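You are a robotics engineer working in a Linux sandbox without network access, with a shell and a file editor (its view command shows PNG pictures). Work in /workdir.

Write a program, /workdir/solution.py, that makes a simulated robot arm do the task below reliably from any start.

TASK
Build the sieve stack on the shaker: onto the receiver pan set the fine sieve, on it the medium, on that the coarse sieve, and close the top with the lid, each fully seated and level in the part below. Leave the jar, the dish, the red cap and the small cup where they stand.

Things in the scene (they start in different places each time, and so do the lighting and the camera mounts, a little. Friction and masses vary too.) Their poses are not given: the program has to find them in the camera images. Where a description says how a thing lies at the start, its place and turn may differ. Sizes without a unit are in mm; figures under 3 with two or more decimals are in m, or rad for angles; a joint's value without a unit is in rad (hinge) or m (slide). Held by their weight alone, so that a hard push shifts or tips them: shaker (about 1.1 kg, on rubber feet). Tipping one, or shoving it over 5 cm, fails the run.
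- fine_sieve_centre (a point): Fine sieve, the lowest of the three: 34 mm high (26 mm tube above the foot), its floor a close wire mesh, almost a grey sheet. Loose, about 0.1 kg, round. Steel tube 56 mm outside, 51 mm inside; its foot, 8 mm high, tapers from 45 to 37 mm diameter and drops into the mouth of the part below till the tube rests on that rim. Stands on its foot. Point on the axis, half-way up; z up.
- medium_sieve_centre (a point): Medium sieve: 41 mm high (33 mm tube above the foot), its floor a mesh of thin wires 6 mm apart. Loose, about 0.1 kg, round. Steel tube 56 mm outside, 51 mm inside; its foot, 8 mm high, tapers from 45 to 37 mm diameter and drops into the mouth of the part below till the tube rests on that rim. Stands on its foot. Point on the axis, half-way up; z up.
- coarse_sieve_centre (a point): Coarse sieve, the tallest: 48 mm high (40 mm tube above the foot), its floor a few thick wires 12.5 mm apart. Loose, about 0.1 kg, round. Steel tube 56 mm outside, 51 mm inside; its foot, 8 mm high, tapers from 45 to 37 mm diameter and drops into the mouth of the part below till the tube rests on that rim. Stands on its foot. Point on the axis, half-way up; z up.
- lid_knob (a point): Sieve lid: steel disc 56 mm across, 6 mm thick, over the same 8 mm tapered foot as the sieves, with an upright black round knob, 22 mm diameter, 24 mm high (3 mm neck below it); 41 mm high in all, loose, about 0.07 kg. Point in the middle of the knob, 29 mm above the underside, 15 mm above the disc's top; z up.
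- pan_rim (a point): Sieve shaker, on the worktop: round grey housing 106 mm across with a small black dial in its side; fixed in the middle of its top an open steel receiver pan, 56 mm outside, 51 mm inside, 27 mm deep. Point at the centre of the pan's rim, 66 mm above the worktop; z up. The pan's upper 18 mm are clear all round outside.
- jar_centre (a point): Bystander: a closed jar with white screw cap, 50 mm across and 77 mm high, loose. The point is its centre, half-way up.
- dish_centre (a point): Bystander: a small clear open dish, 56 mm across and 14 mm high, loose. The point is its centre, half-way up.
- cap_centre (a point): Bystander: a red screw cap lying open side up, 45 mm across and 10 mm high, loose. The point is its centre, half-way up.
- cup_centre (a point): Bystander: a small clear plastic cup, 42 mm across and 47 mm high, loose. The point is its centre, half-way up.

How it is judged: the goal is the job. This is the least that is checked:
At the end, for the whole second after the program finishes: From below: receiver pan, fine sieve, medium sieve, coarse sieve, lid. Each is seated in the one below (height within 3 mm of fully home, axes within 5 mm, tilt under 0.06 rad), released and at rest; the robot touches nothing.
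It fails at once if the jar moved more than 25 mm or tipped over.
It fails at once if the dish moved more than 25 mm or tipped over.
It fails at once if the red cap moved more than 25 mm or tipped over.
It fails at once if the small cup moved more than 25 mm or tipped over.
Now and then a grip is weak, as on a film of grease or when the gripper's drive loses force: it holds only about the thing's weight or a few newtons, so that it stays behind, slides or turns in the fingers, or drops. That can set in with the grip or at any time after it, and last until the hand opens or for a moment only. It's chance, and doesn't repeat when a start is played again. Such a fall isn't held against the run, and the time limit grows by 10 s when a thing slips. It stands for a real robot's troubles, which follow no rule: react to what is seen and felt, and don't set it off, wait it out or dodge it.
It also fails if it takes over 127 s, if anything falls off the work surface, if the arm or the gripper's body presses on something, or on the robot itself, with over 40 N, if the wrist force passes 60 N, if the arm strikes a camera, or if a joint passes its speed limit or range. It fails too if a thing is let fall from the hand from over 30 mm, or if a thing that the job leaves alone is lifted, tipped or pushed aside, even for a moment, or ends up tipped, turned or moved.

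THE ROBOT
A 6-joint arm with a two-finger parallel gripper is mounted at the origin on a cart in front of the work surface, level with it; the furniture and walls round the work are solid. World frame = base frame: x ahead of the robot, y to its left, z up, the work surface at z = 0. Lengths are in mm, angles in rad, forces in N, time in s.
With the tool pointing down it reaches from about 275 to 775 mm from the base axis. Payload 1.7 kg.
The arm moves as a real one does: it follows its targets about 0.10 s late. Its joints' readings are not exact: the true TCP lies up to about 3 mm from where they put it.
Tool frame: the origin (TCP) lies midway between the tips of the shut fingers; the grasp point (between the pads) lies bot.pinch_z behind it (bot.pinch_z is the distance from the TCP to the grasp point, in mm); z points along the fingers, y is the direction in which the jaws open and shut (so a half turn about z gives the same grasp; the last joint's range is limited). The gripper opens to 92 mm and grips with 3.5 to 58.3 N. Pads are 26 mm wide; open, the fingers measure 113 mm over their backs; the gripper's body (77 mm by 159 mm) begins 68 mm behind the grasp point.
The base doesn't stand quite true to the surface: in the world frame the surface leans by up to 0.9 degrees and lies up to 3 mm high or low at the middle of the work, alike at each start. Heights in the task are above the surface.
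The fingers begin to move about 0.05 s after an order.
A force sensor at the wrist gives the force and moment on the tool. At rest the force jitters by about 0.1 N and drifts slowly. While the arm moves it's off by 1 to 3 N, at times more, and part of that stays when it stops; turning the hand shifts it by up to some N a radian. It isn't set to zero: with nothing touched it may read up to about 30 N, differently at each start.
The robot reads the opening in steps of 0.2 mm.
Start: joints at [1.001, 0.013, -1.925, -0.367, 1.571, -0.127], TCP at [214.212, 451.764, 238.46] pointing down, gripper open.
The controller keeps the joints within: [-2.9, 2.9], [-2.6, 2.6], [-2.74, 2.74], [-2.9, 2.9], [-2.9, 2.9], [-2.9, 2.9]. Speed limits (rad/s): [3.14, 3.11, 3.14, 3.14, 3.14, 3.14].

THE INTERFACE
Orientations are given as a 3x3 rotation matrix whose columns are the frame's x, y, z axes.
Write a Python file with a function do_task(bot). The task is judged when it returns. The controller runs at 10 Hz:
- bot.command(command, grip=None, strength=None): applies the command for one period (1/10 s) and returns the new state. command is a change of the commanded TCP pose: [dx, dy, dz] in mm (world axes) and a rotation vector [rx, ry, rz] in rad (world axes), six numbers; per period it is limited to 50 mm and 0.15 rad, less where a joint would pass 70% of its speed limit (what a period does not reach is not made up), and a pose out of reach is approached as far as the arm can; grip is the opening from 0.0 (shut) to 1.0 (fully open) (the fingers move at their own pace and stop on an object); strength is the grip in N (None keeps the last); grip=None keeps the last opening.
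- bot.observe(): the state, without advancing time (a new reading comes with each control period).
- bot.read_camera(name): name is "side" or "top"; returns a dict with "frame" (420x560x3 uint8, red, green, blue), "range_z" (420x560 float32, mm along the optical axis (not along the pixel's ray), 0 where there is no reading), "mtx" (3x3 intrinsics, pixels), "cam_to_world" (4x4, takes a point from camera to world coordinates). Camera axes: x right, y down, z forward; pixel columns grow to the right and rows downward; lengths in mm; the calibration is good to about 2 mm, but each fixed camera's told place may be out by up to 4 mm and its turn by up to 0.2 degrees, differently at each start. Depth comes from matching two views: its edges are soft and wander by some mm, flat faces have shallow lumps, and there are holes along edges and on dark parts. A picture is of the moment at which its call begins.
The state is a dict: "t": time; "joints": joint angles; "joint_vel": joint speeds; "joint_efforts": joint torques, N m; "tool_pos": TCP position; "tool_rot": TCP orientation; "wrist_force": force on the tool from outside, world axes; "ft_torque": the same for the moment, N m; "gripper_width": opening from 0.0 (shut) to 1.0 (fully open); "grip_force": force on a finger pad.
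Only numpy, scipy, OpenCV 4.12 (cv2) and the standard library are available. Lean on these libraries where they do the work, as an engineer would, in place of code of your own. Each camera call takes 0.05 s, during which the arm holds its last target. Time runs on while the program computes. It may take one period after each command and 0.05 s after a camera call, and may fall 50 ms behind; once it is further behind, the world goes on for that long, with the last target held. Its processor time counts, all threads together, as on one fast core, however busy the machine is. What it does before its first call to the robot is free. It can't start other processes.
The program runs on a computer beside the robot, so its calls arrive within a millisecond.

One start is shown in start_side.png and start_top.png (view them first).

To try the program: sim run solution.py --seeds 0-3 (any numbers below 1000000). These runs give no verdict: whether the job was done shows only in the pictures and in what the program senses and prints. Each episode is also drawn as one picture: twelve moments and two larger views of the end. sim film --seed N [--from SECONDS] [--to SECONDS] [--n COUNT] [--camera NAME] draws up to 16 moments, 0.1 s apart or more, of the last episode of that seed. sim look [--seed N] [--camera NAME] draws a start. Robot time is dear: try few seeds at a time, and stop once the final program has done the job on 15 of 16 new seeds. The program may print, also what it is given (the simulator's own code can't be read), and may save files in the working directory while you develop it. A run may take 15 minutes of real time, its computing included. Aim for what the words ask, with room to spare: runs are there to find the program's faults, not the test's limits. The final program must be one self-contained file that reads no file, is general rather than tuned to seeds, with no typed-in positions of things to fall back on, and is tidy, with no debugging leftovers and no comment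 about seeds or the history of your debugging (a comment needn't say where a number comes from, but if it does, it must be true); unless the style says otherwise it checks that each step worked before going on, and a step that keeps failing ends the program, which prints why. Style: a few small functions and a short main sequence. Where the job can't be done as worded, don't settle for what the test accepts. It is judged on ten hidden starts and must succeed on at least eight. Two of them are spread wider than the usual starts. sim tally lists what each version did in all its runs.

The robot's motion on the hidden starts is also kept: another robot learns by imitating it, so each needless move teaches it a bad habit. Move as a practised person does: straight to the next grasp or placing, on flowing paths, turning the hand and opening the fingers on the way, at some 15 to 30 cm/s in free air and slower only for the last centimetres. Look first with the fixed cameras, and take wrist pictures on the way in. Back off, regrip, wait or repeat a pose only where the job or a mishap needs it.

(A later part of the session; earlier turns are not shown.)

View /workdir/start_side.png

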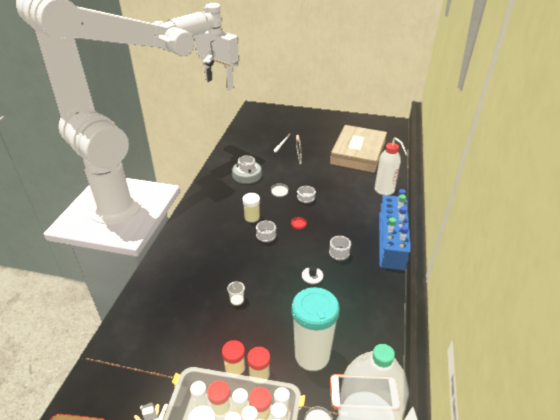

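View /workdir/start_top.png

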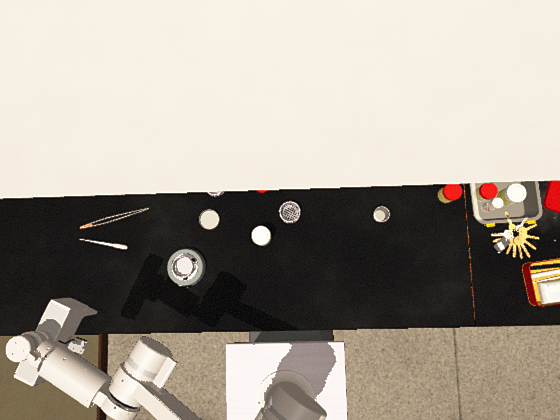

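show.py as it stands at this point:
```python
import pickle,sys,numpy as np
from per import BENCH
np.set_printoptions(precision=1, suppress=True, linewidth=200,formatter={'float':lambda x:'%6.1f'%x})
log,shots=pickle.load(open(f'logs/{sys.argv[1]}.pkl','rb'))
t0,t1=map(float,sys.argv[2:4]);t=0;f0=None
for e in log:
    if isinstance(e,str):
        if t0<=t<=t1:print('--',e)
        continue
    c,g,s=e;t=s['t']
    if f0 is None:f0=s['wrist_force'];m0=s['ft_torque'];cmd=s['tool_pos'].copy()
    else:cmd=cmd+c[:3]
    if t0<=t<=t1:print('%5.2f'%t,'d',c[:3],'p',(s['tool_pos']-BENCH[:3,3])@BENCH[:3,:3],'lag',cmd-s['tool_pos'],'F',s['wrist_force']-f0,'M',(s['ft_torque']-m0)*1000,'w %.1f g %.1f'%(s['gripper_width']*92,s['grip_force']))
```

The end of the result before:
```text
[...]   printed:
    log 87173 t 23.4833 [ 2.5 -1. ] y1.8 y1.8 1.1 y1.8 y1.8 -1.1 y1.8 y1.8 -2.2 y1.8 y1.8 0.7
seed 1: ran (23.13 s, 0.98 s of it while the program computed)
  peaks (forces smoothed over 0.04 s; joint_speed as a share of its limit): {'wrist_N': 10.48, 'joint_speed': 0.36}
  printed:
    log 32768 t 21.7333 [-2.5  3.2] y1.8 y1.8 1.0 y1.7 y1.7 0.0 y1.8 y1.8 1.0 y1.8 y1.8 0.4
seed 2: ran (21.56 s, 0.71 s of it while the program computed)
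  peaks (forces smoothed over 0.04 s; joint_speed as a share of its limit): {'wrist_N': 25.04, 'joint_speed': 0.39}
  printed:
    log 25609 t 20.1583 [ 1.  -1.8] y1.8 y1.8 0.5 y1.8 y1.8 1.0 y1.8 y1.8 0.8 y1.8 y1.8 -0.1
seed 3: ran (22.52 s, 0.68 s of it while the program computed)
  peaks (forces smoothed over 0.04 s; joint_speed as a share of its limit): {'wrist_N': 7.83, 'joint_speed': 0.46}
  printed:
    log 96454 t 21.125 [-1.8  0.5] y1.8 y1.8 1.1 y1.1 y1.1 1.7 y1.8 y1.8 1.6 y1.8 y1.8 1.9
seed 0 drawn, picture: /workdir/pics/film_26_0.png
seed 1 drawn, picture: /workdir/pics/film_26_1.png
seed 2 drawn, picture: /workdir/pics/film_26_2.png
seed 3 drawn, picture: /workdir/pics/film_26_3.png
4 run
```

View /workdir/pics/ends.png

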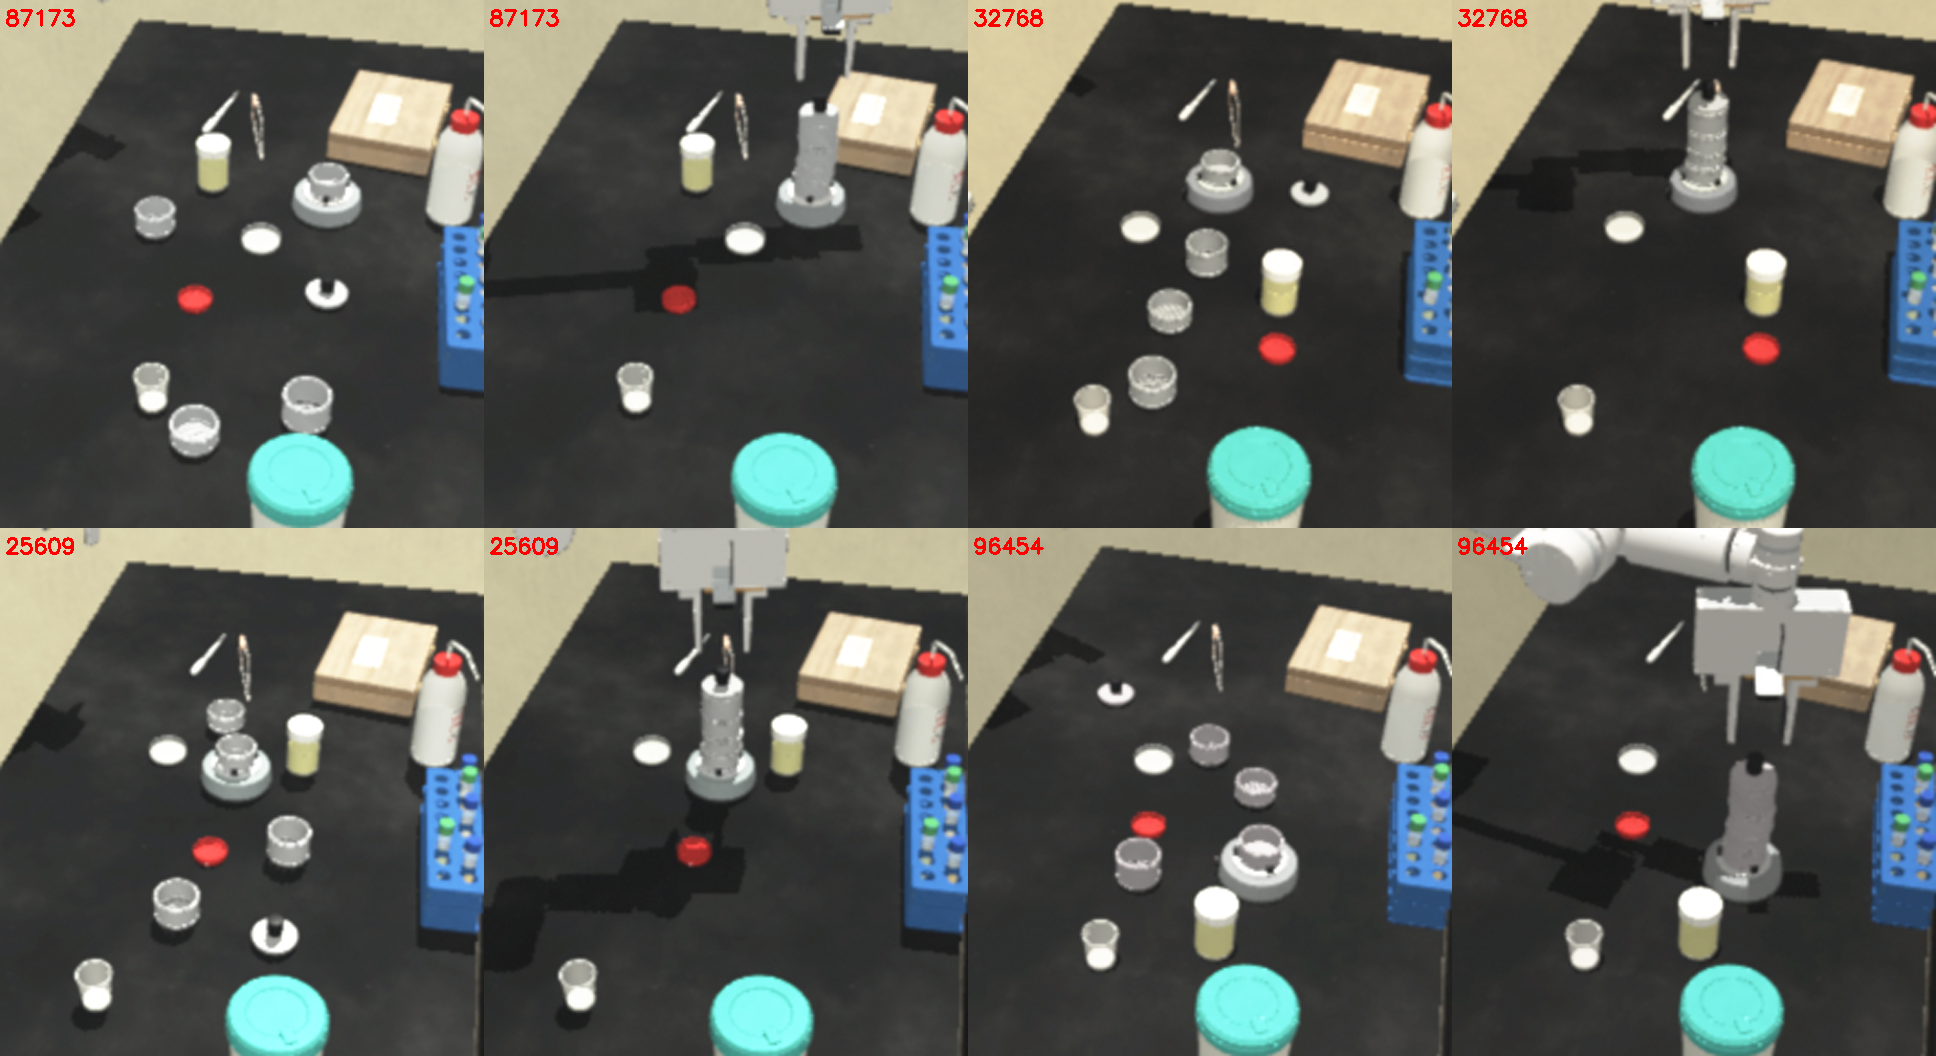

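```bash
cd /workdir; cat > pk.py <<'E'
import pickle,sys,numpy as np
for tag in sys.argv[1:]:
    log,_=pickle.load(open(f'logs/{tag}.pkl','rb'));S=[];ph=''
    for e in log:
        if isinstance(e,str): ph=e if e[0]=='>' else ph
        else:S.append((e[2]['t'],e[2]['wrist_force'],ph))
    f0=S[0][1];print(tag,[(round(t,1),round(np.linalg.norm(f-f0),1).item(),p[2:]) for t,f,p in S if np.linalg.norm(f-f0)>5])
E
python3 pk.py 25609 87173; python3 show.py 87173 9.6 13.3
```

```text
25609 [(5.0, 17.0, 'lower'), (5.1, 21.4, 'lower'), (5.2, 24.5, 'lower'), (9.9, 6.5, 'lower'), (19.4, 5.8, 'lower')]
87173 [(7.4, 6.4, 'lower'), (12.2, 10.0, 'lower'), (18.1, 9.9, 'lower')]
 9.68 d [   0.0    0.0    0.0] p [ 404.6  161.6   21.0] lag [  -2.3    3.1   -0.0] F [  -0.2   -0.9   -0.5] M [  18.6  -17.5    3.8] w 54.9 g 20.0
-- < grasp True
-- > carry
-- > choose_yaw
-- < choose_yaw 1.8138816364042345
 9.78 d [   0.1   -0.0    4.3] p [ 404.7  161.2   21.1] lag [  -2.3    3.5    4.2] F [   0.3   -0.4   -0.9] M [  67.3  -83.9    5.1] w 54.9 g 20.0
 9.88 d [   0.4    0.0   10.9] p [ 403.1  160.5   23.2] lag [  -0.3    4.2   13.0] F [  -0.3   -0.6   -2.0] M [  61.6  -57.7   -4.0] w 54.5 g 20.0
 9.98 d [   3.1    1.1   16.7] p [ 402.3  160.4   33.0] lag [   3.5    5.6   19.9] F [  -1.2    0.4   -2.1] M [  56.7  -61.0   -5.9] w 54.5 g 20.0
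10.08 d [  10.7    4.5   12.8] p [ 405.9  161.4   48.5] lag [  10.4    9.1   17.2] F [  -0.5    0.0   -0.9] M [  51.4    1.9   -5.6] w 54.5 g 20.0
10.18 d [  19.5    8.3   10.1] p [ 419.0  165.1   63.9] lag [  16.7   13.9   12.0] F [  -1.0    0.3   -0.5] M [  20.6    2.5   -5.1] w 54.5 g 20.0
10.28 d [  23.2    9.9   10.4] p [ 439.0  172.9   76.7] lag [  19.7   16.2    9.8] F [  -1.2   -1.2   -0.9] M [  49.7  -26.7    3.5] w 54.5 g 20.0
10.38 d [  23.3   10.0   10.3] p [ 462.4  182.6   88.1] lag [  19.4   16.5    8.9] F [   0.0   -0.5   -1.3] M [  63.7  -65.1   -0.5] w 54.5 g 20.0
10.48 d [  23.3   10.0   10.3] p [ 485.7  192.5   98.4] lag [  19.3   16.7    9.2] F [   0.9   -0.8   -0.6] M [  55.8  -56.0    0.6] w 54.5 g 20.0
10.58 d [  23.3   10.0   10.3] p [ 508.7  202.4  108.7] lag [  19.4   16.8    9.4] F [  -0.1   -0.7   -0.0] M [  63.9  -56.8   -4.9] w 54.5 g 20.0
10.68 d [  23.3   10.0   10.3] p [ 531.9  212.3  119.3] lag [  19.3   17.0    9.3] F [   0.9   -0.8    1.0] M [  61.5  -65.8   -0.0] w 54.5 g 20.0
10.78 d [  23.6   10.1    9.4] p [ 555.2  222.2  129.8] lag [  19.5   17.2    8.3] F [  -1.5   -1.6   -0.7] M [  62.2  -59.3    2.0] w 54.5 g 20.0
10.88 d [  24.7   10.7    4.1] p [ 579.1  232.5  139.4] lag [  20.1   17.8    3.1] F [   0.0   -0.9    0.1] M [  58.1  -47.4   -1.2] w 54.5 g 20.0
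10.98 d [  21.3    9.3   -0.2] p [ 603.6  242.8  144.7] lag [  16.8   16.7   -2.2] F [   0.6   -0.7   -0.2] M [  80.6  -82.1    5.0] w 54.5 g 20.0
11.08 d [  14.7    6.4   -3.7] p [ 624.6  251.8  144.3] lag [  10.6   14.3   -5.4] F [   0.7   -0.8   -1.3] M [  89.9 -111.8    3.4] w 54.5 g 20.0
11.18 d [   6.3    2.8   -7.9] p [ 638.9  257.8  139.6] lag [   2.6   11.0   -8.4] F [   0.2    0.4   -1.2] M [  99.6 -128.0    5.3] w 54.5 g 20.0
11.28 d [   2.1    1.0   -6.2] p [ 644.7  260.5  131.2] lag [  -1.1    9.2   -6.2] F [   0.2   -0.3   -0.5] M [  81.4 -119.3   -0.3] w 54.5 g 20.0
-- < carry True
-- > seat
-- > lower
11.38 d [  -0.1    0.0   -5.0] p [ 645.2  262.0  123.1] lag [  -1.5    7.7   -3.1] F [  -0.1   -0.7   -1.6] M [  70.6  -57.4    1.4] w 54.5 g 20.0
11.48 d [  -0.1    0.0   -5.0] p [ 646.6  263.8  120.1] lag [  -2.8    5.9   -5.1] F [   0.2   -0.2   -1.2] M [  71.5  -75.4    6.4] w 54.5 g 20.0
11.58 d [  -0.0    0.0   -3.5] p [ 647.0  264.9  116.6] lag [  -3.3    4.9   -5.1] F [  -0.0   -0.1   -0.8] M [  72.6  -75.6   -1.1] w 54.5 g 20.0
11.68 d [  -0.0    0.0   -2.3] p [ 646.3  265.2  111.8] lag [  -2.5    4.5   -2.6] F [   0.1   -0.9   -0.3] M [  65.5  -64.2   -0.1] w 54.5 g 20.0
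11.78 d [  -0.0    0.0   -2.0] p [ 646.0  265.3  108.7] lag [  -2.3    4.4   -1.4] F [   0.4   -0.7   -0.8] M [  67.0  -69.2    0.7] w 54.5 g 20.0
11.88 d [  -0.0    0.0   -2.0] p [ 646.2  265.5  106.8] lag [  -2.4    4.2   -1.5] F [  -0.0   -0.6   -1.0] M [  68.3  -64.4   -7.3] w 54.5 g 20.0
11.98 d [  -0.0    0.0   -2.0] p [ 646.7  265.7  105.6] lag [  -2.9    4.0   -2.4] F [  -0.0   -0.5    2.2] M [  17.0   62.8    5.7] w 54.5 g 20.0
12.08 d [  -0.0    0.0   -2.0] p [ 646.7  265.7  103.6] lag [  -2.9    4.0   -2.4] F [   0.7   -0.2    2.0] M [  85.0 -116.1    2.2] w 54.5 g 20.0
12.18 d [  -0.0    0.0   -2.0] p [ 647.5  266.0  102.9] lag [  -3.7    3.7   -3.6] F [  -1.4   -1.0    9.9] M [-128.0  400.4    4.3] w 54.5 g 20.0
-- < lower -1.1348498087985064
-- < seat True
-- > release
12.28 d [   0.0   -0.0    3.6] p [ 647.4  266.0  101.8] lag [  -3.7    3.7    1.0] F [   0.2   -0.1    0.8] M [  63.9  -69.2    1.9] w 60.3 g 0.0
12.38 d [   0.0    0.0    0.0] p [ 646.0  265.5  100.3] lag [  -2.2    4.1    2.5] F [  -0.1    0.0    0.3] M [  69.2  -60.5    8.5] w 76.8 g 0.0
-- < release None
-- > grasp
-- > choose_yaw
-- < choose_yaw 1.8138816364042345
12.48 d [   0.1   -0.1    4.7] p [ 645.1  265.2   99.5] lag [  -1.2    4.4    8.1] F [   0.1    0.1    0.2] M [  59.0  -79.5   -3.1] w 79.6 g 0.0
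12.58 d [   0.2   -0.2   11.9] p [ 643.3  264.7  101.6] lag [   0.7    4.7   17.9] F [   0.0    0.0   -1.2] M [  62.3  -64.7   -0.8] w 80.1 g 0.0
12.68 d [   0.3   -1.3   18.4] p [ 643.7  265.0  115.1] lag [   0.4    3.2   22.8] F [  -0.3   -0.9   -0.7] M [  64.6  -84.9    0.5] w 80.1 g 0.0
12.78 d [   0.7   -6.7   12.9] p [ 644.7  265.5  134.8] lag [  -0.2   -3.7   15.9] F [  -1.0    0.5    0.8] M [ 104.2  -64.2   -3.4] w 80.1 g 0.0
12.88 d [   1.2  -15.8    4.4] p [ 646.0  260.1  149.9] lag [  -0.3  -13.9    5.4] F [  -0.9    1.0    0.5] M [ 141.9  -41.0    4.4] w 80.1 g 0.0
12.98 d [   1.8  -23.9    0.1] p [ 648.6  243.3  156.6] lag [  -1.2  -21.0   -1.1] F [   0.4   -0.3    1.7] M [ 130.9  -88.2    2.9] w 80.1 g 0.0
13.08 d [   2.1  -28.3   -2.8] p [ 649.1  217.7  154.4] lag [   0.4  -23.6   -1.3] F [   1.5    0.1    0.5] M [  91.8  -63.7   -5.2] w 80.1 g 0.0
13.18 d [   2.1  -28.0   -5.7] p [ 651.0  189.3  151.1] lag [   0.6  -23.4   -3.5] F [   0.1    0.3    0.8] M [  67.6  -68.4    2.2] w 80.1 g 0.0
13.28 d [   2.0  -27.9   -6.2] p [ 653.2  160.9  146.2] lag [   0.5  -22.9   -4.5] F [  -0.1   -0.0   -0.9] M [  65.4  -70.4   -6.5] w 80.1 g 0.0
```

```bash
cd /workdir; python3 show.py 25609 2.6 5.5|cut -c1-60,85-; python3 show.py 87173 17.4 18.3|cut -c1-60,85-
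```

```text
 2.66 d [  -0.0    0.0   -8.4] p [ 502.8  301.3   31.5] lag  [  -0.1    0.1   -1.5] M [-170.0  -27.6    7.9] w 80.1 g 0.0
 2.76 d [  -0.0    0.0   -5.1] p [ 502.8  301.2   22.8] lag  [   0.7    0.6   -1.4] M [-177.3  -19.8    3.0] w 80.1 g 0.0
 2.86 d [  -0.0    0.0   -3.2] p [ 503.5  301.4   18.4] lag  [   0.3    0.1   -0.6] M [-174.4  -35.4   -1.0] w 80.1 g 0.0
 2.96 d [   0.0    0.0    0.0] p [ 504.0  301.6   16.0] lag  [   0.6   -0.2   -0.4] M [-167.2  -38.6    6.8] w 74.2 g 0.0
 3.06 d [   0.0    0.0    0.0] p [ 504.1  301.5   15.5] lag  [   0.3   -0.4   -1.0] M [-167.8   -3.0   -6.4] w 54.9 g 20.0
-- < grasp True
-- > carry
-- > choose_yaw
-- < choose_yaw 1.8116159728678212
 3.16 d [   0.1   -0.1    4.6] p [ 504.1  301.5   15.6] lag  [   0.6   -0.1   -1.2] M [-153.6  -24.3    3.8] w 54.9 g 20.0
 3.26 d [   0.2   -0.4   11.6] p [ 503.1  301.1   17.9] lag  [   0.3   -0.6   -2.8] M [-174.1  -18.5   -6.5] w 54.9 g 20.0
 3.36 d [   1.2   -3.2   18.4] p [ 503.2  301.0   30.2] lag  [   0.4   -0.3   -1.3] M [-141.8  -13.9   -5.9] w 54.9 g 20.0
 3.46 d [   4.4  -12.6   18.6] p [ 505.6  297.8   49.6] lag  [   0.0    1.1   -1.1] M [ -96.3   12.5   -2.9] w 54.9 g 20.0
 3.56 d [   6.9  -20.3   18.0] p [ 511.1  286.2   70.4] lag  [   1.3    1.4   -1.2] M [ -88.4   -9.6    2.3] w 54.9 g 20.0
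 3.66 d [   7.5  -22.2   15.8] p [ 517.9  266.7   88.9] lag  [   0.1   -0.6   -1.1] M [-139.9  -13.9    6.6] w 54.9 g 20.0
 3.76 d [   8.3  -24.7    7.2] p [ 525.8  244.3  104.8] lag  [   0.1    0.9   -0.1] M [-150.4   -9.2    1.7] w 54.9 g 20.0
 3.86 d [   7.9  -23.7    0.1] p [ 534.6  220.2  113.6] lag  [   0.6   -0.5    1.2] M [-175.4  -27.9    0.1] w 54.9 g 20.0
 3.96 d [   5.4  -16.5   -3.5] p [ 541.7  197.2  114.0] lag  [   1.4   -0.3   -1.4] M [-222.3  -40.5   -7.2] w 54.9 g 20.0
 4.06 d [   2.3   -7.2   -8.1] p [ 546.6  180.9  111.7] lag  [   2.0   -0.9   -1.5] M [-246.5  -42.1    1.1] w 54.9 g 20.0
 4.16 d [   0.7   -2.3   -6.5] p [ 548.8  173.0  103.5] lag  [  -0.5   -0.2   -0.4] M [-210.2  -52.9    2.6] w 54.9 g 20.0
-- < carry True
-- > seat
-- > lower
 4.26 d [  -0.1    0.0   -5.0] p [ 547.8  170.2   93.5] lag  [   1.6   -0.3   -1.4] M [-184.6  -24.3    0.8] w 54.9 g 20.0
 4.36 d [   0.6   -0.0   -0.5] p [ 547.4  169.9   87.7] lag  [   0.2   -0.3   -1.8] M [-175.9  -18.0    1.6] w 54.9 g 20.0
 4.46 d [  -0.1    0.0   -5.0] p [ 548.0  170.0   86.4] lag  [   0.4    0.2   -0.7] M [-176.6  -30.2    1.4] w 54.9 g 20.0
 4.56 d [  -0.0    0.0   -3.3] p [ 549.3  170.0   84.1] lag  [   1.0    0.0   -0.9] M [-162.7  -42.3   -3.2] w 54.9 g 20.0
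 4.66 d [  -0.0    0.0   -2.2] p [ 548.8  169.6   79.6] lag  [   0.6   -0.1   -0.8] M [-164.0  -27.3   -0.3] w 54.9 g 20.0
 4.76 d [  -0.0    0.0   -2.0] p [ 548.5  169.3   76.8] lag  [   0.8   -0.1   -1.1] M [-171.3  -25.6   -8.6] w 54.9 g 20.0
 4.86 d [  -0.0    0.0   -2.0] p [ 548.7  169.3   75.2] lag  [   1.0   -0.1   -1.2] M [-173.3  -12.2   -4.0] w 54.9 g 20.0
 4.96 d [  -0.0    0.0   -2.0] p [ 549.0  169.4   73.7] lag  [ -10.0   -1.9   13.7] M [-550.0 2173.5  -14.7] w 54.9 g 20.0
 5.06 d [  -1.5   -0.5   -0.5] p [ 549.6  169.5   73.6] lag  [ -12.4   -2.4   17.3] M [-657.0 2760.5    5.8] w 54.9 g 20.0
 5.16 d [  -1.5   -0.6   -0.5] p [ 549.4  169.4   73.5] lag  [  -9.3   -1.8   22.6] M [-531.8 2080.7   -0.9] w 54.9 g 20.0
-- < lower 0.45425562839568556
-- < seat True
-- > release
 5.26 d [   0.0   -0.0    2.4] p [ 548.0  168.9   72.0] lag  [   1.3    0.1    1.7] M [-167.5  -53.1   -4.9] w 60.7 g 0.0
 5.36 d [   0.0    0.0    0.0] p [ 545.3  168.1   69.7] lag  [   0.4   -0.1   -0.9] M [-184.9   -4.8    3.0] w 76.8 g 0.0
-- < release None
-- > grasp
-- > choose_yaw
-- < choose_yaw 1.811615972867821
 5.46 d [   0.1   -0.1    4.6] p [ 544.8  167.9   70.8] lag  [   0.6   -0.2   -0.7] M [-169.3  -29.3   -3.1] w 79.6 g 0.0
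17.48 d [  -0.0    0.0   -3.5] p [ 646.4  264.5  153.7] lag  [   0.5   -0.1   -1.4] M [  56.8  -60.5    9.5] w 54.5 g 20.0
17.58 d [  -0.0    0.0   -2.3] p [ 646.2  264.8  149.9] lag  [   0.2   -0.1   -1.2] M [  58.7  -62.1    4.9] w 54.5 g 20.0
17.68 d [  -0.0    0.0   -2.0] p [ 646.2  265.2  147.5] lag  [  -0.4   -0.0   -0.8] M [  62.5  -65.0   -0.1] w 54.5 g 20.0
17.78 d [  -0.0    0.0   -2.0] p [ 646.2  265.4  145.7] lag  [  -0.1   -0.3   -0.7] M [  74.5  -64.0   -2.6] w 54.5 g 20.0
17.88 d [  -0.0    0.0   -2.0] p [ 646.3  265.6  143.9] lag  [  -0.3    0.0    2.0] M [  70.6   64.4   -0.6] w 54.5 g 20.0
17.98 d [  -0.0    0.0   -2.0] p [ 646.6  265.8  142.5] lag  [  -0.8   -0.1    2.2] M [  43.1   79.2    3.9] w 54.5 g 20.0
18.08 d [  -0.0    0.0   -2.0] p [ 646.8  265.8  140.8] lag  [  -1.7   -0.9    9.7] M [-174.8  451.4    1.6] w 54.5 g 20.0
-- < lower -2.212325099812432
-- < seat True
-- > release
18.18 d [   0.0   -0.0    2.6] p [ 647.0  265.9  140.0] lag  [   0.0   -0.7    0.4] M [  59.2  -65.4    6.1] w 60.3 g 0.0
18.28 d [   0.0    0.0    0.0] p [ 646.3  265.6  139.0] lag  [   0.4   -0.4    0.2] M [  62.2  -69.0    8.3] w 76.8 g 0.0
-- < release None
-- > grasp
-- > choose_yaw
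-- < choose_yaw 1.8138816364042345
```

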